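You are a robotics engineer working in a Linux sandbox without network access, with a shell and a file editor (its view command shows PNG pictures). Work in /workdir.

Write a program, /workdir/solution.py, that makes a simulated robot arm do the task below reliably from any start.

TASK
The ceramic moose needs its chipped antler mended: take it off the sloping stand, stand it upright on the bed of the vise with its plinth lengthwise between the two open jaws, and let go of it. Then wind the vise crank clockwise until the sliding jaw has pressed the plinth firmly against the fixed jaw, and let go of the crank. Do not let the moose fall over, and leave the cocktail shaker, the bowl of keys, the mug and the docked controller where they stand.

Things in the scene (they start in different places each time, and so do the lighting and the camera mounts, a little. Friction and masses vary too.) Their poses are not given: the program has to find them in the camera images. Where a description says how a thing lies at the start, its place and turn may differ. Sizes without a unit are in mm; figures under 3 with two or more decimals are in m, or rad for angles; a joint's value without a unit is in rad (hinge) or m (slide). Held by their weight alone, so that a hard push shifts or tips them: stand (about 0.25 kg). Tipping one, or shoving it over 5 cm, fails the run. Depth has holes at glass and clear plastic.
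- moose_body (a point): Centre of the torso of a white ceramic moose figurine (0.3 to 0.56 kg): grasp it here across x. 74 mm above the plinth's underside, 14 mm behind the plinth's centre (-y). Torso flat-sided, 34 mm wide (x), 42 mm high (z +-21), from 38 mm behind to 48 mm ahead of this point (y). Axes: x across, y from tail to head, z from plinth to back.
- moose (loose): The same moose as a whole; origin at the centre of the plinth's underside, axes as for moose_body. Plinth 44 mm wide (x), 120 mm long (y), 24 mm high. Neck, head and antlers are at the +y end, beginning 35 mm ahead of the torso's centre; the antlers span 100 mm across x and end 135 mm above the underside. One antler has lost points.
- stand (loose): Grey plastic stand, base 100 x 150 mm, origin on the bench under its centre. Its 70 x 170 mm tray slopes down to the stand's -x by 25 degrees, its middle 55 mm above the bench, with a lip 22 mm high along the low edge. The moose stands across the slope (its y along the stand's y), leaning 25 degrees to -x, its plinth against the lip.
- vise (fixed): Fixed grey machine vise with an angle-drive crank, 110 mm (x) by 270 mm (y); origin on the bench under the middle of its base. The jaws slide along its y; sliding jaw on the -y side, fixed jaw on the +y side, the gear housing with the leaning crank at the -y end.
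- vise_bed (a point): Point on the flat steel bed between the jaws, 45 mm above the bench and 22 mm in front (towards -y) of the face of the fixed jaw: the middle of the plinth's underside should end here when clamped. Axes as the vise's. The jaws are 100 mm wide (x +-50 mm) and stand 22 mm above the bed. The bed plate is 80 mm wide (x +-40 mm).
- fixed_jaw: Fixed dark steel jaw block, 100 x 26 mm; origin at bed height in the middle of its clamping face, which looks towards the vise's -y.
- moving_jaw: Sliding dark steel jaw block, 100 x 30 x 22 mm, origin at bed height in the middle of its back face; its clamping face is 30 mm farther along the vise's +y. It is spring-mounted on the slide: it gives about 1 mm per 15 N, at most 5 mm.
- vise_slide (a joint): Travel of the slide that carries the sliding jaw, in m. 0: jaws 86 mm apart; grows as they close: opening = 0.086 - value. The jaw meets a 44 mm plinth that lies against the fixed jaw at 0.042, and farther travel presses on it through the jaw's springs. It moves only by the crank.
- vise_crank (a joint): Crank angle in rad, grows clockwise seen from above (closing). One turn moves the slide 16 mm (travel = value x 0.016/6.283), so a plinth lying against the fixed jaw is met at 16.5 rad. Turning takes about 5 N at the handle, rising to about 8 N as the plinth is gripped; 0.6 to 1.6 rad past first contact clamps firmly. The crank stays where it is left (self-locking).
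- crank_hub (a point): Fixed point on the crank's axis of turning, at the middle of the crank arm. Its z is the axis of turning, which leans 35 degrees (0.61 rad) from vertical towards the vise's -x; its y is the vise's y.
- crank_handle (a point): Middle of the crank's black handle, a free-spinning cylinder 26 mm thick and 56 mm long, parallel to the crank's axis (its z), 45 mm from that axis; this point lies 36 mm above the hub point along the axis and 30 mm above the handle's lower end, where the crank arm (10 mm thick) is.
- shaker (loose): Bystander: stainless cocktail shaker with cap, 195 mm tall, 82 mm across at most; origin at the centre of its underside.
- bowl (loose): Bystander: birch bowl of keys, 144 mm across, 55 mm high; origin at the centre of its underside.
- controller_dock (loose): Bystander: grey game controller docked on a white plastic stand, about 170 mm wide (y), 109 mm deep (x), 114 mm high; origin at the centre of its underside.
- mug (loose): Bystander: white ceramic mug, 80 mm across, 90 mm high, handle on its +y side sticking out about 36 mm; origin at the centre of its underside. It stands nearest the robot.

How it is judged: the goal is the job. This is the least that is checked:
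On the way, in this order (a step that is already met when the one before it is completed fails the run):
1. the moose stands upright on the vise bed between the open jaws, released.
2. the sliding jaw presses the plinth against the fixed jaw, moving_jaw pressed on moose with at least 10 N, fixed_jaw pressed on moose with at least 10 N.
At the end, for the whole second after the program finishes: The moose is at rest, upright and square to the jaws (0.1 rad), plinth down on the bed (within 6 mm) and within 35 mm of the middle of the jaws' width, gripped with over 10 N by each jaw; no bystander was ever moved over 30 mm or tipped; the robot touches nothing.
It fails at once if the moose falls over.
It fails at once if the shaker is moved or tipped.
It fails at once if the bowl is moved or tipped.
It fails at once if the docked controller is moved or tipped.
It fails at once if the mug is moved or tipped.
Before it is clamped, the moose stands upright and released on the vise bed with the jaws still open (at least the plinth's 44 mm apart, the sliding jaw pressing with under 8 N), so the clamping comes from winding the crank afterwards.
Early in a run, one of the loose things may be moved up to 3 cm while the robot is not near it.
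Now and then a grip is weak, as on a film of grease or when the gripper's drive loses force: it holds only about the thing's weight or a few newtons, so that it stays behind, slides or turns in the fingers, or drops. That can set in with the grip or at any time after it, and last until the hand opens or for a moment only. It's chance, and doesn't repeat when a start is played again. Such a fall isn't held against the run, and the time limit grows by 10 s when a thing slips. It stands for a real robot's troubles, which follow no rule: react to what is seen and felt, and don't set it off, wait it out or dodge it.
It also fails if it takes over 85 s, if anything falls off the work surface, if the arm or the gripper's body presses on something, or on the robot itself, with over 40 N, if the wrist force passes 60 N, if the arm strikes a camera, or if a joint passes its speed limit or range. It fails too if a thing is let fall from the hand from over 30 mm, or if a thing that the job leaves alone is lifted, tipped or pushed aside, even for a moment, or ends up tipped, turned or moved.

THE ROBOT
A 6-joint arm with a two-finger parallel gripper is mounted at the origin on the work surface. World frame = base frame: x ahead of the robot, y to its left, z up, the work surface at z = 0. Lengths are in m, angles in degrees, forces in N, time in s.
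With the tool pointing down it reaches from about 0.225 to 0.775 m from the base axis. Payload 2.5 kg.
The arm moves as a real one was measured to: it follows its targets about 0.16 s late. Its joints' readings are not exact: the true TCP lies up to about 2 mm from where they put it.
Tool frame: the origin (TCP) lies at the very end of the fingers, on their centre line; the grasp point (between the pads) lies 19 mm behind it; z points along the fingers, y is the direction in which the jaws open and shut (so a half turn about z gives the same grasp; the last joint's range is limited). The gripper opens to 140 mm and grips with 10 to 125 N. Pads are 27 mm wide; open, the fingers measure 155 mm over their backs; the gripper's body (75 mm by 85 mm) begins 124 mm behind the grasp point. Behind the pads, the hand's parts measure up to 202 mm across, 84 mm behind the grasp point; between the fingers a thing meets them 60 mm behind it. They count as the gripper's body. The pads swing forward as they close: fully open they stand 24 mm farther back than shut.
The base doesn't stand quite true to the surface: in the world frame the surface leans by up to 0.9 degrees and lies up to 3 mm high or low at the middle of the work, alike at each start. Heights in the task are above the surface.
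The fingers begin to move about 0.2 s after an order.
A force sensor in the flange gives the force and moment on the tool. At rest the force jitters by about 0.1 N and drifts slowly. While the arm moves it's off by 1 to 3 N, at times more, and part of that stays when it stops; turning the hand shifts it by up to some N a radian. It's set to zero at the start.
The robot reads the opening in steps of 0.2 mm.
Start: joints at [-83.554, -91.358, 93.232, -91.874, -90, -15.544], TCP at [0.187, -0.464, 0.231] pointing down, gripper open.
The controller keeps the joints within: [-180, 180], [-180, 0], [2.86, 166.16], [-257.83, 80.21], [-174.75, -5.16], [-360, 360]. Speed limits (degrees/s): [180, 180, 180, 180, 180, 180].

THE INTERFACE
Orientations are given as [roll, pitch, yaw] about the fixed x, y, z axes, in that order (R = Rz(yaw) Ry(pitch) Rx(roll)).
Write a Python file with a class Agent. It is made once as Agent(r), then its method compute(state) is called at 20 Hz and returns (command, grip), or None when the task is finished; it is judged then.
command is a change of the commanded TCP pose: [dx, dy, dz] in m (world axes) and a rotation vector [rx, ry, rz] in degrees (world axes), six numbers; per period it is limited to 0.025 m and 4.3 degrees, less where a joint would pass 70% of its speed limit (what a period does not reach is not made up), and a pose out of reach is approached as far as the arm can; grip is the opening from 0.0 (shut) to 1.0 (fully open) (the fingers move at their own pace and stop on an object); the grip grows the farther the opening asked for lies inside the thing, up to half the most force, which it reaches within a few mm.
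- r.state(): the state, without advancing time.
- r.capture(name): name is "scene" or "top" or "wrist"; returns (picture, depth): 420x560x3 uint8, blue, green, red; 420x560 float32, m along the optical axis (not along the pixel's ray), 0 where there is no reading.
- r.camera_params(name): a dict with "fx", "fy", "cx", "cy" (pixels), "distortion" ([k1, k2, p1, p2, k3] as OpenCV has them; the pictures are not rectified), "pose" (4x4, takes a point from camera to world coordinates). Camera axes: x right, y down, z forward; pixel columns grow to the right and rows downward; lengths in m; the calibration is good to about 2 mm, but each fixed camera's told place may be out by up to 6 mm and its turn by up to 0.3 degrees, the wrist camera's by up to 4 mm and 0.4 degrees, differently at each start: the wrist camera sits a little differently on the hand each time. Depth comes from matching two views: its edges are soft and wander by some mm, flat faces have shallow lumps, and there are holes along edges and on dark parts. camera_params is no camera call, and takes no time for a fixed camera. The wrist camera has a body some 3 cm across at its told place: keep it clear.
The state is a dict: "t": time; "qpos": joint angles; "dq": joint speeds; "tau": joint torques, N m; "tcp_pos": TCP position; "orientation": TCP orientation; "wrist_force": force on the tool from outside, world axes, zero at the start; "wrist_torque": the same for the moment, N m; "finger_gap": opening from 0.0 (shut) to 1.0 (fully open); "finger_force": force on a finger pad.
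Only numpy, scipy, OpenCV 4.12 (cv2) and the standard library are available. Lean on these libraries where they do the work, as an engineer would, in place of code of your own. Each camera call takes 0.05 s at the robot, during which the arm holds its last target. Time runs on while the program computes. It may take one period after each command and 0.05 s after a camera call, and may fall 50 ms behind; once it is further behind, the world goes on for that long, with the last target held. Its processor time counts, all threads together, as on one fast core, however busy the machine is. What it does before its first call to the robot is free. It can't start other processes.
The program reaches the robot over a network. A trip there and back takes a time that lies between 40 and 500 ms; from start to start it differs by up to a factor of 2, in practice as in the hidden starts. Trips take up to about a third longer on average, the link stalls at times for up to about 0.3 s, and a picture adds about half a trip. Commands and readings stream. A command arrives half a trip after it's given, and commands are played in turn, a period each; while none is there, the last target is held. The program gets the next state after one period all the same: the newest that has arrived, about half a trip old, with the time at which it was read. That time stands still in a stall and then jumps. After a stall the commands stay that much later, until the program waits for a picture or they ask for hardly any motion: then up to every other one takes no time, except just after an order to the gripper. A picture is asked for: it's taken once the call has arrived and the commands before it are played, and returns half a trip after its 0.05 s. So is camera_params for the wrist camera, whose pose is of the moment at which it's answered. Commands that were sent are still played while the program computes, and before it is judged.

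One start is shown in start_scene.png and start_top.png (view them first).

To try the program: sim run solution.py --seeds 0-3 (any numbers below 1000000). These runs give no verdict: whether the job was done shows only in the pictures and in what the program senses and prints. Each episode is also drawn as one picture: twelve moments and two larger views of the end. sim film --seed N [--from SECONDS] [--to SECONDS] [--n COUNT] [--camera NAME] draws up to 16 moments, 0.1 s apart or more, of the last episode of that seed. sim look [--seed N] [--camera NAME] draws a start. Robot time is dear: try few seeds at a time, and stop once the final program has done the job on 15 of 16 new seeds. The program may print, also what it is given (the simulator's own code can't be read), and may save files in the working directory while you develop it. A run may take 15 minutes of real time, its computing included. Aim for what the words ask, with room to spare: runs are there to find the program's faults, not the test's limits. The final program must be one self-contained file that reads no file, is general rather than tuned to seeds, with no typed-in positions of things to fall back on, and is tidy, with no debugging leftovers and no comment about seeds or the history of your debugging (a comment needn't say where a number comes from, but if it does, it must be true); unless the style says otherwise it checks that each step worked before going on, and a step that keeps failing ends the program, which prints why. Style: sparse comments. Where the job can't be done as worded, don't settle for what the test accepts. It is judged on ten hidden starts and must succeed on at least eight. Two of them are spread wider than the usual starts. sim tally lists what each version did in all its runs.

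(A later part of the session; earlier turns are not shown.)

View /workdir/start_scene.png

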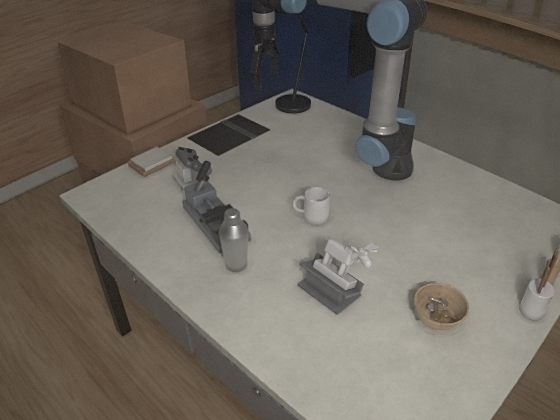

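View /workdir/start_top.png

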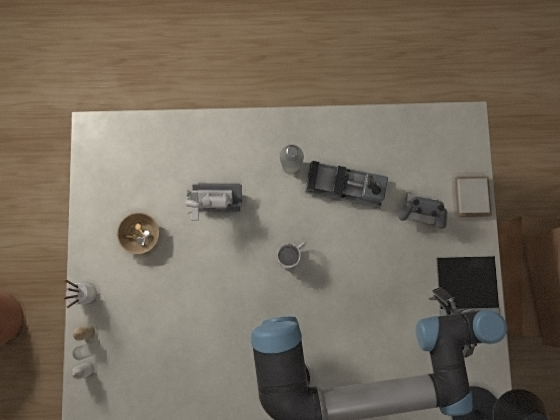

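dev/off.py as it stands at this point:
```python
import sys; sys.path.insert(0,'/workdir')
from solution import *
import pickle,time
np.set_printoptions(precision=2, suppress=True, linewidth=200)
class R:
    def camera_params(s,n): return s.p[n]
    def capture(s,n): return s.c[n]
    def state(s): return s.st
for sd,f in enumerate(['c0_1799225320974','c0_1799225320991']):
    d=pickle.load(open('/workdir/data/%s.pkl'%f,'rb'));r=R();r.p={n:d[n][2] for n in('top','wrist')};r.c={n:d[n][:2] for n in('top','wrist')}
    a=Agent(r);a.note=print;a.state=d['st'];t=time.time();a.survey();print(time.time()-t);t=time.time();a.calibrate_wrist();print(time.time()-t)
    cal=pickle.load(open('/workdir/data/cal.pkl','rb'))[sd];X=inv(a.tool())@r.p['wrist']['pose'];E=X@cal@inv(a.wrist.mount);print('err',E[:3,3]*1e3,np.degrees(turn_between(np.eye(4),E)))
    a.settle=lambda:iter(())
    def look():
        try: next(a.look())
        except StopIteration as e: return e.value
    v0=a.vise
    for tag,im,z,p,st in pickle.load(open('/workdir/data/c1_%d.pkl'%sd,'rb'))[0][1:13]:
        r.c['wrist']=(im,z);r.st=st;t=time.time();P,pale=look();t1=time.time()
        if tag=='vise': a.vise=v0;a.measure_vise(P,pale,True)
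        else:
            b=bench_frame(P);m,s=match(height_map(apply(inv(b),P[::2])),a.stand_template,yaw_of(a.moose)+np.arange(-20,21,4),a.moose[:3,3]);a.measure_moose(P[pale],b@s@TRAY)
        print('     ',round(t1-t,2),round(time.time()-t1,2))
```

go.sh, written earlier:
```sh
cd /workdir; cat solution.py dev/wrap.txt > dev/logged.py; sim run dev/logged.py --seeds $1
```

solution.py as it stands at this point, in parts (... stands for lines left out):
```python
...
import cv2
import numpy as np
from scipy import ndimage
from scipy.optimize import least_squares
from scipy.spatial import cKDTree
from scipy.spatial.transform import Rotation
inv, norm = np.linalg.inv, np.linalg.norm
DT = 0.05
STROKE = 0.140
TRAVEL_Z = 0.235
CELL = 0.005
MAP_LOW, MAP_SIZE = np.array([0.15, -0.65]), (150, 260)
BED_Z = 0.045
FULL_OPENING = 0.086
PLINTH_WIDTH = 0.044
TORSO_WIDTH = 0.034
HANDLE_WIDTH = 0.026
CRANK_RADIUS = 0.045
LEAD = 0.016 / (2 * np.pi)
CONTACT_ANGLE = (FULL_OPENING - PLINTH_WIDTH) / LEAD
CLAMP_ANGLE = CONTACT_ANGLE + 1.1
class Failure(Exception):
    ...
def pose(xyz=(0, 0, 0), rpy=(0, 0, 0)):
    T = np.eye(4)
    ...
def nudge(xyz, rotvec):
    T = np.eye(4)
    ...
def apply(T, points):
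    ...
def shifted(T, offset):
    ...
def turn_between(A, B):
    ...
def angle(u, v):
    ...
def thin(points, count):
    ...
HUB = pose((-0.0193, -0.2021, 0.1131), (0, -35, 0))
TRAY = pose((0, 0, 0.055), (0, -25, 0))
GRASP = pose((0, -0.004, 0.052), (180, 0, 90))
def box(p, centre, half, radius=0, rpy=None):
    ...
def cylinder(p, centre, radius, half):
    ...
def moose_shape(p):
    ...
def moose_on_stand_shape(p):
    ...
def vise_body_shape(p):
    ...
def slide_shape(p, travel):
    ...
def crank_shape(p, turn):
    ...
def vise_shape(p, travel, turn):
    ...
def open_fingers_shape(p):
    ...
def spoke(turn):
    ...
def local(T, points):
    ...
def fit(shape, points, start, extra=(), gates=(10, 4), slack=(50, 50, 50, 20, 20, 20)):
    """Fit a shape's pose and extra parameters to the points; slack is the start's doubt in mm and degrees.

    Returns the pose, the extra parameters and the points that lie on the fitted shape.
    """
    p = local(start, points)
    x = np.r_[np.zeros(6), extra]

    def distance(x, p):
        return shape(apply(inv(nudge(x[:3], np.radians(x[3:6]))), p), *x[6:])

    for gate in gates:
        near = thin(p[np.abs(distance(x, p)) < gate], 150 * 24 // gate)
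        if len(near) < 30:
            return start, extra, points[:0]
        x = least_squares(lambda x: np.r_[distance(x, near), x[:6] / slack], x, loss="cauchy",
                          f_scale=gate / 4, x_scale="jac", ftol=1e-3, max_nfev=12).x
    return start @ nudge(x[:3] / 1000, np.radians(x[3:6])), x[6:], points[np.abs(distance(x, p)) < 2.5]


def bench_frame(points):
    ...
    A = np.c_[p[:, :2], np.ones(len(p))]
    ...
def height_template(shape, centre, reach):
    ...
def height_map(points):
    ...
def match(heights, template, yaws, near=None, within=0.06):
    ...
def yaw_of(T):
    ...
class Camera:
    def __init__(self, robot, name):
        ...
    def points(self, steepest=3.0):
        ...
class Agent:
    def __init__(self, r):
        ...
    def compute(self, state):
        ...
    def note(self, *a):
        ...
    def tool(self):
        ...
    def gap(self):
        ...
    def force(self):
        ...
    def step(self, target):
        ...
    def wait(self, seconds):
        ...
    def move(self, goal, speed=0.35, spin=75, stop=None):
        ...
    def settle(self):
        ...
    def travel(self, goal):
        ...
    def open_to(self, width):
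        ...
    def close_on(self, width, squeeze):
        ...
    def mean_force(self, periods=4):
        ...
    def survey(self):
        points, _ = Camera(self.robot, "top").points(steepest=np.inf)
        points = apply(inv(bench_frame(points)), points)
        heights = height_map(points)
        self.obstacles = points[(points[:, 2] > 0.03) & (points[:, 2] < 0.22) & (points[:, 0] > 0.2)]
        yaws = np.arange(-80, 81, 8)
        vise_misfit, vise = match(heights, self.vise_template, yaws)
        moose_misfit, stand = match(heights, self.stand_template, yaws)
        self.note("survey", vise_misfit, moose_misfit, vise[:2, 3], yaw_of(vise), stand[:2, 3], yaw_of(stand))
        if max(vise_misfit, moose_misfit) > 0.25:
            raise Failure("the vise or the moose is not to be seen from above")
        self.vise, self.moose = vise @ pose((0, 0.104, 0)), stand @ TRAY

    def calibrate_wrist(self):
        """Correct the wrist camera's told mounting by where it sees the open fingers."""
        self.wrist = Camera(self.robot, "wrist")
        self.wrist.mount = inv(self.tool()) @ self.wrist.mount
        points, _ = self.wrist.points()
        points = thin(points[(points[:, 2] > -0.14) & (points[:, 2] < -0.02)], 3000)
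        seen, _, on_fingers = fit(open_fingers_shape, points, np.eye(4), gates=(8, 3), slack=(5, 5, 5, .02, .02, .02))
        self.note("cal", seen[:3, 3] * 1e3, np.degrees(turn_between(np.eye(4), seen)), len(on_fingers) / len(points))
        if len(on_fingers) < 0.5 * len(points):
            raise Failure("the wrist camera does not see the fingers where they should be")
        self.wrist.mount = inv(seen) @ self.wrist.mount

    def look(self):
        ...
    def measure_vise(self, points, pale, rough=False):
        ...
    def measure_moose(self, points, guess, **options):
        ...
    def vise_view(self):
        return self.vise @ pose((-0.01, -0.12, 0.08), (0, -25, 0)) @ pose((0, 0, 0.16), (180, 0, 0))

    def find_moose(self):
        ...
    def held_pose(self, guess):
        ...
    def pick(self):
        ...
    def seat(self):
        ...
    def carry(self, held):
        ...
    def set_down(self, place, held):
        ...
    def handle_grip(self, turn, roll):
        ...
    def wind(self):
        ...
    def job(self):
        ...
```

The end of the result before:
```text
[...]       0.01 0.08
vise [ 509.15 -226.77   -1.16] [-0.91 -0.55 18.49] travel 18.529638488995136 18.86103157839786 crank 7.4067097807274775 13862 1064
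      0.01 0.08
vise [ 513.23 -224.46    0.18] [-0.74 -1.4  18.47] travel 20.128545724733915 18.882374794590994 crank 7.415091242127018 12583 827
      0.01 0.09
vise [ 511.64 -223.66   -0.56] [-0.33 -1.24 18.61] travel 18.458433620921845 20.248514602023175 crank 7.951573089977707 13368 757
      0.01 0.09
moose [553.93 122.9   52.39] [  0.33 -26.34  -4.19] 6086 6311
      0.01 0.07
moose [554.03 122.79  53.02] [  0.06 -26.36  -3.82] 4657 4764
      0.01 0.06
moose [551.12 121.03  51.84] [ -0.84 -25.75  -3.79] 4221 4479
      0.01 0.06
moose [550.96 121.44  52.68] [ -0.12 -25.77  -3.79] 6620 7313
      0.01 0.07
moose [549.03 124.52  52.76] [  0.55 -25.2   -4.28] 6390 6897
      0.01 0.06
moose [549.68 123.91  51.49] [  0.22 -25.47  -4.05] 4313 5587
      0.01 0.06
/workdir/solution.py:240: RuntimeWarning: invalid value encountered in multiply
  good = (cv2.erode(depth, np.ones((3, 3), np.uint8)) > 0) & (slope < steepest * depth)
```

```bash
cd /workdir; python3 - <<'E'
s=open('solution.py').read()
s=s.replace('''    for gate in gates:
        near =''','''    def residuals(x, p, scale):
        d = distance(x, p)
        return np.r_[np.sign(d) * scale * np.sqrt(np.log1p((d / scale) ** 2)), x[:6] / slack]

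    for gate in gates:
        near =''')
s=s.replace('''least_squares(lambda x: np.r_[distance(x, near), x[:6] / slack], x, loss="cauchy",
                          f_scale=gate / 4, x_scale="jac", ftol=1e-3, max_nfev=12).x''','''least_squares(residuals, x, args=(near, gate / 4), method="lm", ftol=1e-3, max_nfev=100).x''')
s=s.replace("(5, 5, 5, .02, .02, .02)","(5, 5, 5, 0.005, 0.005, 0.005)").replace("steepest=np.inf","steepest=100")
s=s.replace("pose((-0.01, -0.12, 0.08), (0, -25, 0))","pose((-0.055, -0.13, 0.08), (0, -20, 0))")
open('solution.py','w').write(s)
E
OMP_NUM_THREADS=1 python3 dev/off.py | grep -v '^    '; bash dev/go.sh 0
```

```text
survey 0.14517488 0.111198045 [0.57 0.28] -15.999999999999996 [ 0.6  -0.09] 15.999999999999996
0.16941022872924805
cal [-2.31  1.58 -0.96] [ 0. -0. -0.] 0.9409077933200114
0.03727078437805176
err [0.47 0.56 2.18] [-0.36  0.06  0.9 ]
vise [608.7  376.24   2.19] [  0.27  -0.95 -19.24] travel 1.830122469742932 0.7478325248442423 crank 0.29367314577077225 13159 865
vise [605.61 376.49   1.41] [ -0.16  -1.13 -18.73] travel 0.19868163184058288 0.7104473208705997 crank 0.2789920105012033 13650 802
vise [603.72 378.43   0.64] [  0.05  -0.67 -18.64] travel 3.481966049893949 0.7880278023230372 crank 0.3094577943253204 12692 660
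vise [602.34 380.37   2.83] [  0.62  -0.54 -18.08] travel 0.6918127882792838 0.8600479496642813 crank 0.3377400400500338 13563 895
vise [602.07 376.99   0.33] [ -0.14  -0.36 -18.73] travel 0.31235680245682784 0.7719695083451835 crank 0.3031517170265691 13206 822
vise [601.31 378.49   2.89] [  0.38  -0.32 -18.27] travel 0.13604331534512598 0.8049945813646818 crank 0.31612063287435943 13520 706
moose [588.88 -90.06  55.15] [  0.02 -25.5   12.81] 6158 6466
moose [592.15 -88.8   56.25] [  0.48 -28.18  13.4 ] 5049 5944
moose [590.4  -88.22  54.98] [ -0.13 -26.24  12.81] 4659 5794
moose [589.77 -86.9   55.22] [  0.75 -25.69  12.38] 6042 6475
moose [592.5  -88.29  54.97] [  0.27 -26.13  12.6 ] 6031 6624
moose [592.78 -88.95  56.04] [ -0.23 -26.58  12.6 ] 4435 5661
survey 0.1697639 0.121257655 [ 0.53 -0.31] 15.999999999999996 [0.55 0.14] -8.0
0.16559791564941406
cal [-2.02 -2.68 -0.33] [ 0. -0. -0.] 0.9348739495798319
0.03835010528564453
err [ 0.51  0.12 -0.27] [-0.1   0.11  0.91]
vise [ 511.27 -221.98   -0.04] [-0.24 -0.75 18.11] travel 18.667909423412 18.836203116886832 crank 7.396959666692105 13393 1118
vise [ 509.91 -223.47   -0.22] [-0.76 -0.99 18.57] travel 18.862005751612386 19.16090048206978 crank 7.524468023829443 14420 781
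vise [ 509.1  -224.26   -0.66] [-0.69 -0.73 18.5 ] travel 18.028211506653644 18.87192906388467 crank 7.410989213270972 12212 756
vise [ 506.24 -223.7    -0.17] [-0.27 -0.7  19.15] travel 19.83532317728974 18.872825141817685 crank 7.411341102252398 13851 1063
vise [ 509.75 -225.77   -0.91] [-0.8  -0.75 18.64] travel 20.220307850915226 18.88217488937923 crank 7.41501273953393 12583 827
vise [ 507.61 -224.77   -0.11] [-0.26 -0.62 18.93] travel 17.985233238335546 18.87533752426932 crank 7.41232771253403 13663 987
moose [550.85 123.08  52.25] [  0.32 -25.58  -3.89] 6087 6311
moose [551.35 122.78  52.02] [ -0.05 -25.77  -3.56] 4700 4815
moose [551.1  123.79  51.68] [ -0.41 -25.68  -3.31] 4221 4479
moose [551.01 124.49  52.65] [  0.63 -25.75  -4.03] 6620 7313
moose [552.01 124.49  52.43] [  0.6  -25.85  -4.13] 6389 6897
moose [555.68 124.95  54.44] [  1.24 -28.62  -4.34] 4327 5587
seed 0: ran (54.23 s, 0.84 s of it while the program computed)
  peaks (forces smoothed over 0.04 s; joint_speed as a share of its limit): {'wrist_N': 15.74, 'joint_speed': 0.66}
  printed:
      0.0 survey 0.1452 0.1112 [0.57 0.28] -16.0 [ 0.6  -0.09] 16.0
      0.0 cal [-2.3   1.63 -0.83] [ 0. -0. -0.] 0.9425
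      4.9 vise [603.2  379.     1.38] [  0.25  -0.69 -18.6 ] travel 1.3332 0.8196 crank 0.3219 13155 721
      8.2 stand 0.2174
      8.2 moose [589.21 -90.66  54.45] [ -0.45 -25.58  13.31] 4738 5684
      9.6 moose [589.46 -90.21  54.17] [ -0.39 -25.62  13.02] 7554 9023
     11.9 closed 0.0326 62.8223
     14.4 resync [-0.  0. -0.]
     14.7 moose [588.64 -89.99  72.76] [ -0.42 -25.48  13.11] 6700 7199
     14.7 held [-0.72  0.2  -0.62] [-0.02  0.07  0.11] [ -3.66 -15.32  -6.1 ] [-0.86  1.52 -0.08]
     14.7 carry 0.172
     19.8 moose [592.81 351.8   86.26] [   0.55    0.05 -108.56] 6013 6420
     19.8 held [-0.24 -0.02 -0.64] [-0.08 -0.03  0.12] [-6.39 -0.89 -3.77] [-0.03  0.29  0.06]
     25.1 resync [ 0. -0.  0.]
     25.1 down -1.2 [-1.35 -0.43  6.26]
     28.1 vise [604.27 378.74   1.48] [  0.31  -0.71 -18.94] travel 1.3222 0.8125 crank 0.3191 8994 699
     28.1 moose [590.75 354.83  45.74] [   0.74    0.22 -108.85] 4981 5239
     28.1 placed [ -4.48 -26.76  44.46]
     31.5 closed 0.0248 19.5611
     31.5 wind [-4.13 -2.05  3.63]
     48.6 resync [ 0. -0.  0.]
     52.5 resync [-0.  0. -0.]
     52.7 vise [601.9  380.71   1.48] [  0.32  -0.68 -17.99] travel 44.9494 44.7284 crank 17.5648 9952 777
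     52.7 moose [592.47 359.7   45.75] [   0.75    0.16 -108.32] 5061 5571
     52.7 placed [ -1.96 -22.64  44.42]
    tag 0.2509
seed 0 drawn, picture: /workdir/pics/film_5_0.png
1 run
```

View /workdir/pics/film_5_0.png

```bash
cd /workdir; cat > dev/tr.py <<'E'
import pickle,sys,numpy as np
np.set_printoptions(precision=2, suppress=True, linewidth=200,threshold=100000)
log,tr,shots,par=pickle.load(open('/workdir/data/r_%s.pkl'%sys.argv[1],'rb'))
if len(sys.argv)<4: print(np.array(tr)[::int(sys.argv[2])])
else:
  for st,T,g in log[::int(sys.argv[4]) if len(sys.argv)>4 else 1]:
    if float(sys.argv[2])<st['t']<float(sys.argv[3]): print('%.2f'%st['t'],(st['tcp_pos']-T[:3,3])*1e3,'z%.1f'%(st['tcp_pos'][2]*1e3),st['wrist_force'],st['wrist_torque'],'%.1f %.1f %.1f dq %.1f'%(g*140,st['finger_gap']*140,st['finger_force'],abs(st['dq']).max()))
E
python3 dev/tr.py 0.2509 4; python3 dev/tr.py 0.2509 10.8 13.2;python3 dev/tr.py 0.2509 20.8 26 2; python3 dev/tr.py 0.2509 30.5 31.8
```

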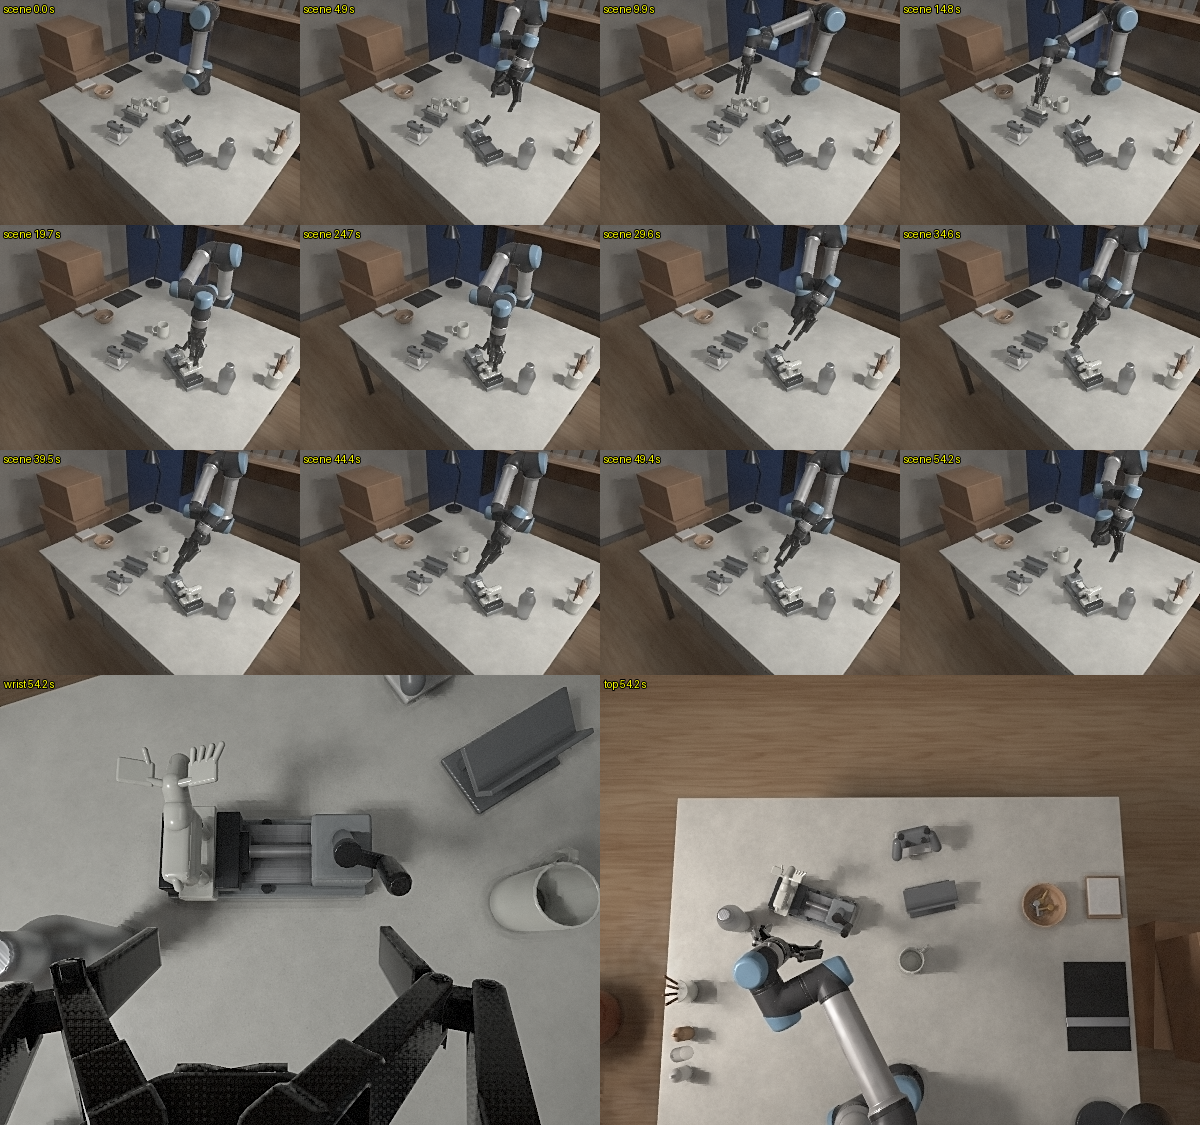

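```text
[[31.51  0.32  0.31 -0.52 -3.25  4.85 24.78 19.56  0.    0.    0.    0.   45.  ]
 [31.71  0.37  0.31 -0.36 -3.69  4.66 24.78 19.57  0.01 -0.    0.05 -0.   45.01]
 [31.82  0.5   0.32 -0.56 -4.39  5.95 24.78 19.65  0.01 -0.    0.1  -0.01 45.04]
 [32.11  0.71  0.4  -0.53 -4.7   4.65 24.78 19.6   0.01 -0.01  0.16 -0.01 44.98]
 [32.31  0.95  0.5  -1.23 -5.14  3.07 24.78 19.56  0.02 -0.01  0.2  -0.01 44.88]
 [32.51  1.19  0.7  -1.36 -5.28  2.37 24.78 19.51  0.03 -0.01  0.24 -0.02 44.7 ]
 [32.72  1.43  0.94 -3.09 -5.03  2.32 24.78 19.49  0.05 -0.03  0.26 -0.03 44.44]
 [32.91  1.67  1.17 -4.07 -5.81  2.45 24.78 19.54  0.07 -0.06  0.29 -0.05 44.33]
 [33.11  1.91  1.41 -3.97 -5.32  2.88 24.78 19.54  0.08 -0.1   0.31 -0.07 44.2 ]
 [33.31  2.15  1.65 -3.26 -5.52  2.05 24.78 19.49  0.08 -0.14  0.33 -0.09 44.12]
 [33.51  2.39  1.89 -2.71 -6.14  1.84 24.78 19.41  0.08 -0.17  0.35 -0.1  44.06]
 [33.7   2.63  2.12 -0.79 -5.3   0.06 24.78 19.32  0.07 -0.19  0.36 -0.11 44.04]
 [33.92  2.87  2.38  0.23 -4.66 -1.16 24.78 19.24  0.07 -0.19  0.35 -0.12 44.09]
 [34.11  3.11  2.62  1.47 -5.57 -2.35 24.78 19.21  0.07 -0.19  0.33 -0.11 44.21]
 [34.31  3.35  2.86  1.23 -5.37 -3.77 24.78 19.2   0.09 -0.18  0.3  -0.1  44.3 ]
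 [34.49  3.59  3.08  2.04 -5.4  -3.42 24.78 19.19  0.1  -0.18  0.27 -0.1  44.49]
 [34.69  3.83  3.32  2.03 -4.88 -2.54 24.78 19.23  0.12 -0.18  0.24 -0.09 44.73]
 [34.91  4.07  3.58  1.67 -4.85 -2.35 24.78 19.29  0.14 -0.19  0.21 -0.08 44.97]
 [35.11  4.31  3.82  2.65 -5.16 -2.58 24.78 19.36  0.16 -0.2   0.18 -0.07 45.19]
 [35.31  4.55  4.06  3.05 -4.22  0.55 24.78 19.48  0.18 -0.22  0.17 -0.05 45.36]
 [35.52  4.79  4.3   4.64 -4.5   1.01 24.78 19.67  0.2  -0.25  0.17 -0.03 45.49]
 [35.71  5.03  4.53  5.76 -4.09  3.22 24.78 19.91  0.22 -0.3   0.19 -0.01 45.59]
 [35.92  5.27  4.77  7.95 -4.56  6.74 24.78 20.26  0.22 -0.36  0.23  0.02 45.64]
 [36.11  5.51  5.    9.65 -4.33  9.48 24.78 20.59  0.21 -0.44  0.3   0.07 45.66]
 [36.31  5.75  5.24 10.19 -4.43 11.11 24.78 20.73  0.17 -0.54  0.41  0.12 45.63]
 [36.51  5.99  5.49  8.33 -4.62  9.36 24.78 20.57  0.12 -0.62  0.52  0.17 45.63]
 [36.72  6.23  5.74  6.17 -4.53  6.15 24.78 20.22  0.06 -0.67  0.6   0.2  45.59]
 [36.91  6.47  5.96  3.06 -4.49  1.54 24.78 19.9   0.01 -0.69  0.65  0.23 45.53]
 [37.11  6.71  6.2   1.37 -5.57 -0.29 24.78 19.7  -0.01 -0.69  0.66  0.24 45.38]
 [37.32  6.95  6.45  0.15 -5.52 -2.09 24.78 19.59 -0.02 -0.69  0.65  0.24 45.16]
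 [37.52  7.19  6.68 -0.74 -5.64 -2.76 24.78 19.56 -0.01 -0.7   0.62  0.24 44.91]
 [37.72  7.43  6.92 -1.36 -5.62 -2.22 24.78 19.55 -0.   -0.7   0.6   0.24 44.66]
 [37.92  7.67  7.16 -1.6  -5.61 -1.62 24.78 19.56  0.01 -0.71  0.58  0.23 44.4 ]
 [38.11  7.91  7.4  -2.2  -5.56 -1.19 24.78 19.6   0.02 -0.72  0.56  0.22 44.19]
 [38.31  8.15  7.64 -1.4  -5.48 -1.84 24.78 19.58  0.02 -0.74  0.55  0.21 44.03]
 [38.49  8.39  7.86 -0.9  -5.53 -1.28 24.78 19.52  0.03 -0.76  0.53  0.2  43.94]
 [38.72  8.63  8.13  0.2  -5.56 -2.32 24.78 19.43  0.02 -0.76  0.52  0.2  43.87]
 [38.91  8.87  8.37  0.79 -5.25 -3.44 24.78 19.39  0.03 -0.76  0.49  0.2  43.88]
 [39.11  9.11  8.62  1.43 -6.54 -4.05 24.78 19.37  0.03 -0.75  0.45  0.21 43.95]
 [39.32  9.35  8.88  1.44 -5.36 -4.28 24.78 19.37  0.04 -0.74  0.41  0.21 44.16]
 [39.52  9.59  9.12  0.45 -5.59 -3.89 24.78 19.38  0.06 -0.74  0.37  0.22 44.29]
 [39.72  9.83  9.37  1.07 -5.   -4.02 24.78 19.43  0.06 -0.73  0.34  0.23 44.57]
 [39.91 10.07  9.6   0.89 -4.85 -2.72 24.78 19.48  0.07 -0.73  0.3   0.23 44.84]
 [40.11 10.31  9.84 -0.21 -4.33 -2.39 24.78 19.53  0.07 -0.73  0.27  0.23 45.11]
 [40.32 10.55 10.08 -0.51 -4.39 -2.03 24.78 19.57  0.07 -0.73  0.25  0.23 45.37]
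 [40.5  10.79 10.3   0.18 -4.62 -1.51 24.78 19.61  0.06 -0.73  0.24  0.22 45.56]
 [40.69 11.03 10.52  0.95 -4.67 -0.52 24.78 19.66  0.06 -0.73  0.22  0.22 45.73]
 [40.91 11.27 10.78  1.35 -4.13  0.53 24.78 19.78  0.07 -0.74  0.22  0.23 45.83]
 [41.11 11.51 11.01  2.62 -4.41  2.11 24.78 19.94  0.07 -0.75  0.23  0.24 45.91]
 [41.31 11.75 11.25  3.75 -4.7   3.91 24.78 20.16  0.06 -0.78  0.26  0.25 45.92]
 [41.51 11.99 11.48  5.14 -3.67  6.38 24.78 20.37  0.05 -0.83  0.31  0.27 45.87]
 [41.71 12.23 11.72  5.22 -4.41  5.92 24.78 20.37  0.02 -0.87  0.37  0.3  45.82]
 [41.9  12.47 11.95  4.08 -5.1   5.55 24.78 20.29 -0.01 -0.9   0.43  0.32 45.75]
 [42.11 12.71 12.2   2.8  -4.76  3.67 24.78 20.12 -0.04 -0.92  0.48  0.34 45.66]
 [42.31 12.95 12.44  1.13 -5.09  1.29 24.78 19.96 -0.06 -0.92  0.5   0.35 45.48]
 [42.52 13.19 12.68  0.19 -4.98  0.43 24.78 19.87 -0.07 -0.92  0.51  0.36 45.24]
 [42.71 13.43 12.91 -0.81 -5.1  -0.5  24.78 19.83 -0.07 -0.92  0.5   0.36 45.  ]
 [42.9  13.67 13.14 -0.14 -4.99 -1.16 24.78 19.81 -0.07 -0.93  0.5   0.35 44.74]
 [43.12 13.91 13.4  -1.38 -5.5  -0.47 24.78 19.8  -0.06 -0.93  0.49  0.35 44.46]
 [43.31 14.15 13.63 -2.49 -5.31 -0.4  24.78 19.82 -0.05 -0.94  0.48  0.34 44.21]
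 [43.51 14.39 13.88 -1.09 -5.68 -0.29 24.78 19.79 -0.05 -0.96  0.48  0.34 44.04]
 [43.71 14.63 14.12 -0.84 -5.44 -1.22 24.78 19.71 -0.05 -0.97  0.47  0.33 43.92]
 [43.88 14.87 14.32 -0.36 -5.03 -1.89 24.78 19.63 -0.05 -0.97  0.46  0.33 43.86]
 [44.11 15.11 14.61  0.76 -5.31 -2.94 24.78 19.52 -0.05 -0.97  0.44  0.33 43.85]
 [44.31 15.35 14.86  2.07 -5.93 -3.43 24.78 19.46 -0.04 -0.96  0.41  0.33 43.92]
 [44.5  15.59 15.1   2.13 -5.61 -4.11 24.78 19.45 -0.03 -0.95  0.37  0.34 44.11]
 [44.71 15.83 15.35  1.14 -5.14 -3.86 24.78 19.48 -0.01 -0.94  0.33  0.35 44.34]
 [44.92 16.07 15.61  0.18 -5.99 -3.17 24.78 19.52 -0.01 -0.94  0.3   0.35 44.56]
 [45.11 16.31 15.84 -0.49 -4.36 -2.49 24.78 19.57 -0.   -0.94  0.27  0.35 44.85]
 [45.3  16.55 16.07 -1.45 -4.6  -1.99 24.78 19.62 -0.01 -0.94  0.24  0.35 45.11]
 [45.52 16.79 16.33 -1.07 -4.36 -1.65 24.78 19.66 -0.02 -0.93  0.23  0.35 45.4 ]
 [45.72 17.03 16.56 -1.81 -5.1  -1.   24.78 19.68 -0.02 -0.93  0.21  0.34 45.62]
 [45.91 17.23 16.79 -0.56 -5.22 -1.68 24.78 19.67 -0.03 -0.92  0.2   0.34 45.8 ]
 [46.12 17.4  17.02 -0.17 -5.33 -0.4  24.78 19.7  -0.03 -0.91  0.19  0.33 45.93]
 [46.32 17.52 17.22 -0.25 -5.42 -1.05 24.78 19.72 -0.04 -0.91  0.18  0.33 46.03]
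 [46.52 17.59 17.38 -0.6  -5.53 -0.45 24.78 19.77 -0.04 -0.9   0.17  0.33 46.06]]
10.84 [-4.2  -1.    8.88] z110.0 [ -3.7  -15.61  -2.12] [-0.71  0.95 -0.07] 64.0 64.0 0.0 dq 11.0
10.89 [-3.02 -0.69  6.32] z107.4 [ -3.44 -15.69  -1.56] [-0.72  0.95 -0.07] 64.0 64.0 0.0 dq 9.1
10.94 [-2.04 -0.46  4.21] z105.3 [ -3.43 -15.69  -2.42] [-0.72  0.97 -0.07] 64.0 64.0 0.0 dq 7.5
10.98 [-1.41 -0.29  2.79] z103.9 [ -3.15 -15.5   -2.31] [-0.72  0.95 -0.09] 64.0 64.0 0.0 dq 5.6
11.03 [-0.85 -0.16  1.65] z102.7 [ -3.58 -15.71  -2.06] [-0.71  0.98 -0.08] 64.0 64.0 0.0 dq 3.7
11.08 [-0.49 -0.08  0.88] z102.0 [ -3.66 -15.83  -2.58] [-0.72  0.97 -0.08] 64.0 64.0 0.0 dq 2.3
11.13 [-0.29 -0.03  0.45] z101.5 [ -3.72 -16.05  -2.23] [-0.7   0.98 -0.06] 64.0 64.0 0.0 dq 1.5
11.18 [-0.16 -0.01  0.24] z101.3 [ -3.85 -15.5   -2.31] [-0.73  0.97 -0.07] 26.0 64.0 0.0 dq 0.7
11.23 [-0.09 -0.    0.12] z101.2 [ -3.79 -15.27  -2.2 ] [-0.71  0.98 -0.07] 26.0 64.0 0.0 dq 0.4
11.29 [-0.04  0.01  0.06] z101.1 [ -4.18 -15.67  -2.33] [-0.73  0.97 -0.07] 26.0 64.0 0.0 dq 0.2
11.33 [-0.02 -0.    0.04] z101.1 [ -4.17 -15.6   -2.14] [-0.73  1.   -0.09] 26.0 64.0 0.0 dq 0.2
11.38 [-0.01  0.    0.02] z101.1 [ -4.34 -15.69  -2.18] [-0.71  1.   -0.06] 26.0 64.0 0.0 dq 0.1
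11.43 [-0.   -0.    0.02] z101.1 [ -4.02 -15.13  -2.01] [-0.73  0.97 -0.09] 26.0 64.0 0.0 dq 0.2
11.48 [-0.01  0.    0.  ] z101.1 [ -4.13 -15.45  -2.27] [-0.72  0.97 -0.07] 26.0 64.0 0.0 dq 0.2
11.53 [-0.   -0.    0.01] z101.1 [ -4.25 -15.7   -1.69] [-0.72  0.98 -0.06] 26.0 61.7 0.0 dq 0.1
11.57 [-0.   -0.    0.01] z101.1 [ -4.12 -15.66  -2.11] [-0.71  0.99 -0.07] 26.0 52.1 0.0 dq 0.1
11.63 [-0.   -0.01  0.  ] z101.1 [ -4.26 -15.75  -1.88] [-0.72  0.99 -0.08] 26.0 37.6 0.0 dq 0.1
11.69 [ 0.35 -0.08  0.46] z101.5 [ -3.1  -15.58   0.63] [-0.57  0.3  -0.13] 26.0 32.5 62.8 dq 0.1
11.72 [ 0.35 -0.08  0.46] z101.5 [ -2.9  -15.72   0.57] [-0.54  0.25 -0.13] 26.0 32.5 62.8 dq 0.2
11.78 [ 0.35 -0.08  0.46] z101.5 [ -2.29 -15.76   0.66] [-0.57  0.24 -0.11] 26.0 32.5 62.8 dq 0.2
11.84 [ 0.35 -0.09  0.47] z101.5 [ -2.87 -15.98   0.64] [-0.56  0.23 -0.11] 26.0 32.5 62.8 dq 0.1
11.88 [ 0.34 -0.08  0.05] z101.5 [ -2.9  -15.81   0.67] [-0.58  0.22 -0.14] 26.0 32.5 62.8 dq 0.2
11.94 [ 0.35 -0.07 -1.12] z101.5 [ -2.76 -15.39   0.7 ] [-0.56  0.25 -0.12] 26.0 32.5 62.8 dq 0.2
11.98 [ 0.35 -0.08 -2.98] z101.5 [ -2.5  -15.75   0.82] [-0.57  0.26 -0.14] 26.0 32.5 62.8 dq 0.1
12.04 [ 0.34 -0.08 -5.39] z101.5 [ -2.73 -15.79   0.88] [-0.57  0.24 -0.13] 26.0 32.5 62.8 dq 0.2
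12.07 [ 0.34 -0.08 -8.11] z101.5 [ -2.49 -15.57   0.33] [-0.59  0.22 -0.13] 26.0 32.5 62.8 dq 0.2
12.13 [  0.26  -0.04 -10.92] z101.6 [ -2.56 -15.82  -1.89] [-0.64  0.46 -0.16] 26.0 32.5 62.7 dq 1.4
12.19 [ -0.07   0.04 -13.49] z101.7 [ -3.09 -15.51  -6.29] [-0.83  1.31 -0.07] 26.0 32.5 62.4 dq 3.7
12.23 [ -0.32   0.11 -15.41] z102.2 [ -3.84 -15.22  -6.5 ] [-0.89  1.62 -0.06] 26.0 32.5 62.3 dq 4.6
12.28 [ -0.42   0.14 -15.97] z103.5 [ -3.89 -15.3   -6.64] [-0.88  1.59 -0.09] 26.0 32.5 62.3 dq 5.9
12.33 [ -0.41   0.13 -15.23] z105.4 [ -3.51 -14.87  -5.69] [-0.88  1.55 -0.08] 26.0 32.5 62.3 dq 7.5
12.38 [ -0.38   0.11 -13.31] z107.8 [ -4.07 -14.99  -6.1 ] [-0.88  1.55 -0.07] 26.0 32.5 62.3 dq 8.2
12.43 [ -0.36   0.1  -10.79] z110.3 [ -3.89 -15.04  -6.07] [-0.89  1.5  -0.07] 26.0 32.5 62.3 dq 8.6
12.48 [-0.33  0.08 -8.25] z112.8 [ -3.34 -15.03  -5.55] [-0.88  1.47 -0.09] 26.0 32.5 62.3 dq 8.2
12.53 [-0.29  0.07 -5.89] z115.2 [ -3.42 -14.49  -5.56] [-0.87  1.5  -0.09] 26.0 32.5 62.3 dq 7.3
12.58 [-0.27  0.05 -3.92] z117.2 [ -3.25 -15.07  -5.76] [-0.86  1.47 -0.1 ] 26.0 32.5 62.3 dq 5.7
12.62 [-0.26  0.05 -2.67] z118.4 [ -3.57 -15.3   -5.68] [-0.86  1.48 -0.08] 26.0 32.5 62.3 dq 4.1
12.68 [-0.26  0.05 -1.56] z119.5 [ -3.57 -15.48  -6.06] [-0.86  1.47 -0.09] 26.0 32.5 62.3 dq 2.2
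12.74 [-0.29  0.06 -1.01] z120.1 [ -3.46 -15.43  -5.72] [-0.86  1.5  -0.08] 26.0 32.5 62.3 dq 1.1
12.78 [-0.31  0.07 -0.81] z120.3 [ -3.6  -15.16  -5.79] [-0.87  1.49 -0.08] 26.0 32.5 62.3 dq 0.7
12.83 [-0.32  0.08 -0.66] z120.4 [ -3.37 -15.26  -5.88] [-0.87  1.52 -0.05] 26.0 32.5 62.3 dq 0.3
12.89 [-0.32  0.07 -0.57] z120.5 [ -3.5  -15.35  -6.01] [-0.86  1.51 -0.09] 26.0 32.5 62.3 dq 0.3
12.93 [-0.33  0.08 -0.55] z120.5 [ -3.65 -15.08  -6.13] [-0.88  1.5  -0.07] 26.0 32.5 62.3 dq 0.1
12.97 [-0.34  0.09 -0.54] z120.5 [ -3.42 -15.54  -5.84] [-0.87  1.52 -0.05] 26.0 32.5 62.3 dq 0.2
13.04 [-0.34  0.09 -0.54] z120.5 [ -3.38 -15.18  -5.79] [-0.86  1.5  -0.08] 26.0 32.5 62.3 dq 0.2
13.08 [-0.34  0.09 -0.53] z120.6 [ -3.34 -15.28  -5.87] [-0.87  1.51 -0.07] 26.0 32.5 62.3 dq 0.1
13.12 [-0.34  0.09 -0.53] z120.5 [ -3.2  -15.4   -6.14] [-0.87  1.51 -0.09] 26.0 32.5 62.3 dq 0.1
13.18 [-0.35  0.09 -0.52] z120.6 [ -3.39 -15.15  -6.13] [-0.87  1.51 -0.08] 26.0 32.5 62.3 dq 0.2
20.87 [-0.08 -0.26  6.89] z108.7 [-6.76 -1.6  -4.26] [-0.04  0.29  0.06] 26.0 32.5 62.2 dq 5.8
20.96 [-0.01 -0.23  3.57] z105.4 [-6.44 -1.62 -4.21] [-0.02  0.3   0.06] 26.0 32.5 62.2 dq 4.0
21.06 [-0.01 -0.22  1.26] z103.1 [-6.85 -1.87 -4.17] [-0.05  0.29  0.04] 26.0 32.5 62.2 dq 2.1
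21.15 [ 0.02 -0.21  0.42] z102.2 [-6.51 -1.33 -4.08] [-0.02  0.28  0.05] 26.0 32.5 62.2 dq 0.8
21.27 [ 0.06 -0.2   0.12] z101.9 [-6.69 -1.3  -3.7 ] [-0.02  0.29  0.05] 26.0 32.5 62.2 dq 0.3
21.36 [ 0.07 -0.19  0.18] z101.9 [-6.72 -1.41 -3.68] [-0.02  0.29  0.06] 26.0 32.5 62.2 dq 0.2
21.46 [ 0.07 -0.19  0.41] z101.9 [-6.76 -1.09 -3.98] [-0.02  0.3   0.03] 26.0 32.5 62.2 dq 0.2
21.57 [ 0.07 -0.19  0.63] z101.9 [-6.5  -1.16 -3.71] [-0.01  0.29  0.06] 26.0 32.5 62.2 dq 0.1
21.66 [ 0.08 -0.19  0.79] z101.8 [-6.86 -1.28 -3.88] [-0.    0.28  0.04] 26.0 32.5 62.2 dq 0.3
21.77 [ 0.08 -0.19  0.81] z101.6 [-6.42 -0.96 -3.6 ] [-0.02  0.29  0.05] 26.0 32.5 62.2 dq 0.4
21.86 [ 0.08 -0.19  0.84] z101.3 [-6.64 -1.68 -3.72] [-0.02  0.3   0.05] 26.0 32.5 62.2 dq 0.3
21.96 [ 0.07 -0.19  0.84] z101.1 [-6.41 -1.   -3.78] [-0.03  0.27  0.05] 26.0 32.5 62.2 dq 0.2
22.07 [ 0.07 -0.19  0.82] z100.8 [-6.39 -1.38 -3.34] [-0.01  0.3   0.03] 26.0 32.5 62.2 dq 0.2
22.15 [ 0.07 -0.19  0.86] z100.6 [-7.1  -1.13 -3.92] [-0.03  0.3   0.05] 26.0 32.5 62.2 dq 0.3
22.15 [ 0.07 -0.19  1.1 ] z100.6 [-7.1  -1.13 -3.92] [-0.03  0.3   0.05] 26.0 32.5 62.2 dq 0.3
22.34 [ 0.07 -0.19  0.91] z100.2 [-6.4  -1.09 -3.93] [-0.02  0.28  0.04] 26.0 32.5 62.2 dq 0.2
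22.46 [ 0.07 -0.19  1.02] z100.1 [-6.64 -0.98 -3.9 ] [-0.02  0.29  0.04] 26.0 32.5 62.2 dq 0.1
22.56 [ 0.08 -0.19  1.07] z99.9 [-6.59 -1.6  -3.8 ] [-0.03  0.28  0.05] 26.0 32.5 62.2 dq 0.3
22.66 [ 0.07 -0.19  0.96] z99.5 [-6.82 -1.41 -3.86] [-0.03  0.3   0.04] 26.0 32.5 62.2 dq 0.4
22.77 [ 0.07 -0.19  0.87] z99.2 [-6.72 -1.47 -3.83] [-0.03  0.27  0.04] 26.0 32.5 62.2 dq 0.4
22.86 [ 0.07 -0.19  0.88] z99.0 [-6.3  -1.1  -4.06] [-0.02  0.29  0.06] 26.0 32.5 62.2 dq 0.4
22.96 [ 0.07 -0.18  0.9 ] z98.8 [-7.26 -0.99 -3.11] [-0.03  0.3   0.05] 26.0 32.5 62.2 dq 0.3
23.07 [ 0.17 -0.15  1.05] z98.7 [-7.44 -1.69 -1.53] [-0.06  0.32  0.05] 26.0 32.5 62.5 dq 0.4
23.14 [ 0.23 -0.13  0.99] z98.6 [-7.21 -1.36 -0.73] [-0.07  0.36  0.03] 26.0 32.5 62.6 dq 0.3
23.26 [ 0.32 -0.08  0.9 ] z98.5 [-7.59 -1.72  1.16] [-0.06  0.4   0.05] 26.0 32.5 62.8 dq 0.4
23.36 [ 0.39 -0.06  0.86] z98.5 [-7.71 -1.75  2.49] [-0.12  0.44  0.04] 26.0 32.5 63.0 dq 0.2
23.47 [ 0.43 -0.05  0.84] z98.5 [-7.94 -1.91  2.61] [-0.12  0.44  0.04] 26.0 32.5 63.0 dq 0.2
23.56 [ 0.44 -0.06  0.84] z98.5 [-7.9  -1.87  2.94] [-0.13  0.47  0.04] 26.0 32.5 63.0 dq 0.1
23.67 [ 0.44 -0.05  0.84] z98.5 [-8.07 -1.87  2.57] [-0.13  0.49  0.02] 26.0 32.5 63.0 dq 0.1
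23.77 [ 0.44 -0.05  0.84] z98.5 [-7.98 -1.89  2.77] [-0.15  0.47  0.02] 26.0 32.5 63.0 dq 0.1
23.87 [ 0.44 -0.05  0.84] z98.5 [-8.23 -1.53  2.85] [-0.14  0.47  0.03] 26.0 32.5 63.0 dq 0.1
23.96 [ 0.44 -0.05  0.84] z98.5 [-7.6  -1.53  2.9 ] [-0.15  0.48  0.03] 26.0 32.5 63.0 dq 0.2
24.04 [ 0.44 -0.05  0.84] z98.5 [-8.08 -1.81  2.71] [-0.15  0.47  0.04] 26.0 32.5 63.0 dq 0.2
24.06 [ 0.43 -0.05  0.84] z98.5 [-8.   -1.96  2.77] [-0.14  0.49  0.03] 26.0 32.5 63.0 dq 0.1
24.06 [ 0.43 -0.05  0.84] z98.5 [-8.   -1.96  2.77] [-0.14  0.49  0.03] 26.0 32.5 63.0 dq 0.1
24.36 [ 0.44 -0.05  0.84] z98.5 [-8.05 -1.73  2.63] [-0.16  0.48  0.02] 26.0 32.5 63.0 dq 0.1
24.47 [ 0.44 -0.06  0.84] z98.5 [-7.96 -1.84  2.91] [-0.16  0.48  0.04] 26.0 32.5 63.0 dq 0.1
24.57 [ 0.44 -0.06  0.84] z98.5 [-7.95 -1.82  2.72] [-0.16  0.47  0.02] 26.0 32.5 63.0 dq 0.1
24.66 [ 0.44 -0.06  0.84] z98.5 [-7.83 -1.58  2.66] [-0.17  0.48  0.04] 26.0 32.5 63.0 dq 0.1
24.77 [ 0.44 -0.06  0.84] z98.5 [-7.95 -2.03  2.78] [-0.18  0.49  0.03] 26.0 32.5 63.0 dq 0.1
24.86 [ 0.44 -0.06  0.84] z98.5 [-7.56 -1.8   2.87] [-0.18  0.48  0.06] 26.0 32.5 63.0 dq 0.1
24.95 [ 0.44 -0.06  0.84] z98.5 [-7.67 -2.12  2.62] [-0.19  0.47  0.04] 26.0 32.5 63.0 dq 0.2
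25.05 [ 0.44 -0.06  0.84] z98.5 [-7.68 -1.99  2.84] [-0.19  0.47  0.04] 26.0 32.5 63.0 dq 0.1
25.16 [-0.    0.01  0.  ] z98.5 [-7.93 -2.13  2.99] [-0.17  0.49  0.02] 60.0 32.5 63.0 dq 0.2
25.26 [0.   0.   0.01] z98.5 [-8.02 -1.73  2.68] [-0.17  0.47  0.03] 60.0 32.5 63.0 dq 0.1
25.37 [ 0.01 -0.    0.  ] z98.5 [-8.12 -1.87  2.79] [-0.18  0.47  0.04] 60.0 32.5 63.0 dq 0.1
25.47 [ 0.01 -0.    0.  ] z98.5 [-5.09 -1.71 -2.  ] [-0.15 -0.11  0.04] 60.0 33.4 29.9 dq 0.8
25.56 [-0.11 -0.04 -0.29] z98.2 [-7.1  -1.26 -0.  ] [-0.05  0.27  0.04] 60.0 54.8 0.0 dq 0.1
25.66 [-0.04 -0.03 -4.63] z98.2 [-6.84 -1.32  0.07] [-0.05  0.27  0.04] 60.0 60.1 0.0 dq 0.1
25.77 [  0.13  -0.04 -16.85] z98.1 [-6.76 -1.65  0.28] [-0.03  0.27  0.05] 60.0 60.1 0.0 dq 0.2
25.85 [  0.33  -0.07 -34.74] z98.3 [-6.97 -1.67 -0.01] [-0.05  0.26  0.05] 60.0 60.1 0.0 dq 0.7
25.97 [  0.43  -0.12 -52.03] z101.7 [-7.01 -1.78 -0.44] [-0.05  0.28  0.05] 60.0 60.1 0.0 dq 8.5
30.52 [-0.41  0.02  0.04] z106.3 [-4.63 -2.31 -3.85] [ 0.3   1.29 -0.05] 52.0 52.1 0.0 dq 1.2
30.54 [-0.33  0.   -0.06] z106.2 [-4.76 -2.18 -3.76] [ 0.31  1.3  -0.04] 52.0 52.1 0.0 dq 1.0
30.61 [-0.2  -0.03 -0.21] z106.0 [-4.87 -2.18 -3.74] [ 0.31  1.31 -0.04] 52.0 52.1 0.0 dq 0.5
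30.67 [-0.15 -0.05 -0.26] z106.0 [-4.84 -2.18 -3.66] [ 0.3   1.3  -0.04] 52.0 52.1 0.0 dq 0.2
30.71 [-0.12 -0.05 -0.28] z106.0 [-4.98 -2.02 -3.95] [ 0.31  1.27 -0.03] 52.0 52.1 0.0 dq 0.3
30.77 [-0.11 -0.04 -0.29] z105.9 [-5.02 -2.27 -3.68] [ 0.3   1.3  -0.04] 52.0 52.1 0.0 dq 0.2
30.81 [-0.11 -0.03 -0.3 ] z105.9 [-5.26 -1.98 -3.38] [ 0.3   1.27 -0.04] 24.0 52.1 0.0 dq 0.2
30.85 [-0.1  -0.04 -0.31] z105.9 [-4.61 -1.95 -3.71] [ 0.3   1.28 -0.04] 24.0 52.1 0.0 dq 0.2
30.90 [-0.1  -0.04 -0.31] z105.9 [-4.88 -2.04 -3.65] [ 0.3   1.28 -0.06] 24.0 52.1 0.0 dq 0.1
30.96 [-0.1  -0.04 -0.31] z105.9 [-4.93 -2.34 -3.43] [ 0.3   1.29 -0.05] 24.0 52.1 0.0 dq 0.1
31.02 [-0.1  -0.04 -0.31] z105.9 [-4.88 -2.02 -3.73] [ 0.32  1.31 -0.03] 24.0 52.1 0.0 dq 0.1
31.07 [-0.1  -0.04 -0.31] z105.9 [-4.76 -2.04 -3.5 ] [ 0.29  1.3  -0.04] 24.0 52.1 0.0 dq 0.1
31.12 [-0.09 -0.04 -0.3 ] z105.9 [-4.9  -2.27 -3.98] [ 0.3   1.29 -0.04] 24.0 52.1 0.0 dq 0.1
31.16 [-0.1  -0.03 -0.31] z105.9 [-4.86 -1.75 -3.76] [ 0.3   1.28 -0.03] 24.0 49.8 0.0 dq 0.1
31.22 [-0.1  -0.03 -0.31] z105.9 [-4.85 -2.14 -3.5 ] [ 0.31  1.3  -0.02] 24.0 35.9 0.0 dq 0.2
31.26 [-0.1  -0.08 -0.3 ] z105.9 [-8.59 -7.95 -1.16] [-1.39  1.69 -1.29] 24.0 26.0 3.0 dq 1.2
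31.30 [-0.08 -0.28 -0.19] z106.0 [-10.25  -4.21   0.96] [-0.57  1.88 -0.77] 24.0 24.8 19.3 dq 0.2
31.37 [-0.1  -0.28 -0.16] z106.1 [-9.27 -4.42 -0.06] [-0.57  1.8  -0.74] 24.0 24.8 19.6 dq 0.1
31.41 [-0.1  -0.28 -0.17] z106.1 [-9.28 -4.19  0.12] [-0.54  1.79 -0.74] 24.0 24.8 19.6 dq 0.2
31.47 [-0.1  -0.28 -0.16] z106.1 [-9.4  -4.18 -0.13] [-0.54  1.78 -0.72] 24.0 24.8 19.6 dq 0.1
31.51 [-0.22 -0.46 -0.21] z106.1 [-9.15 -4.16 -0.04] [-0.53  1.78 -0.73] 24.0 24.8 19.6 dq 0.1
31.57 [-0.47 -0.84 -0.32] z106.1 [-9.1  -4.59  0.13] [-0.56  1.79 -0.72] 24.0 24.8 19.6 dq 0.1
31.62 [-0.83 -1.37 -0.46] z106.1 [-9.11 -4.64 -0.17] [-0.54  1.8  -0.73] 24.0 24.8 19.6 dq 0.1
31.67 [-1.34 -2.09 -0.66] z106.1 [-9.33 -4.45 -0.34] [-0.54  1.76 -0.73] 24.0 24.8 19.6 dq 0.1
31.71 [-2.01 -2.95 -0.93] z106.1 [-9.39 -4.46 -0.36] [-0.54  1.79 -0.75] 24.0 24.8 19.6 dq 0.1
31.76 [-2.8  -3.91 -1.24] z106.1 [-10.21  -4.62   0.09] [-0.68  1.96 -0.87] 24.0 24.8 19.6 dq 0.4
```

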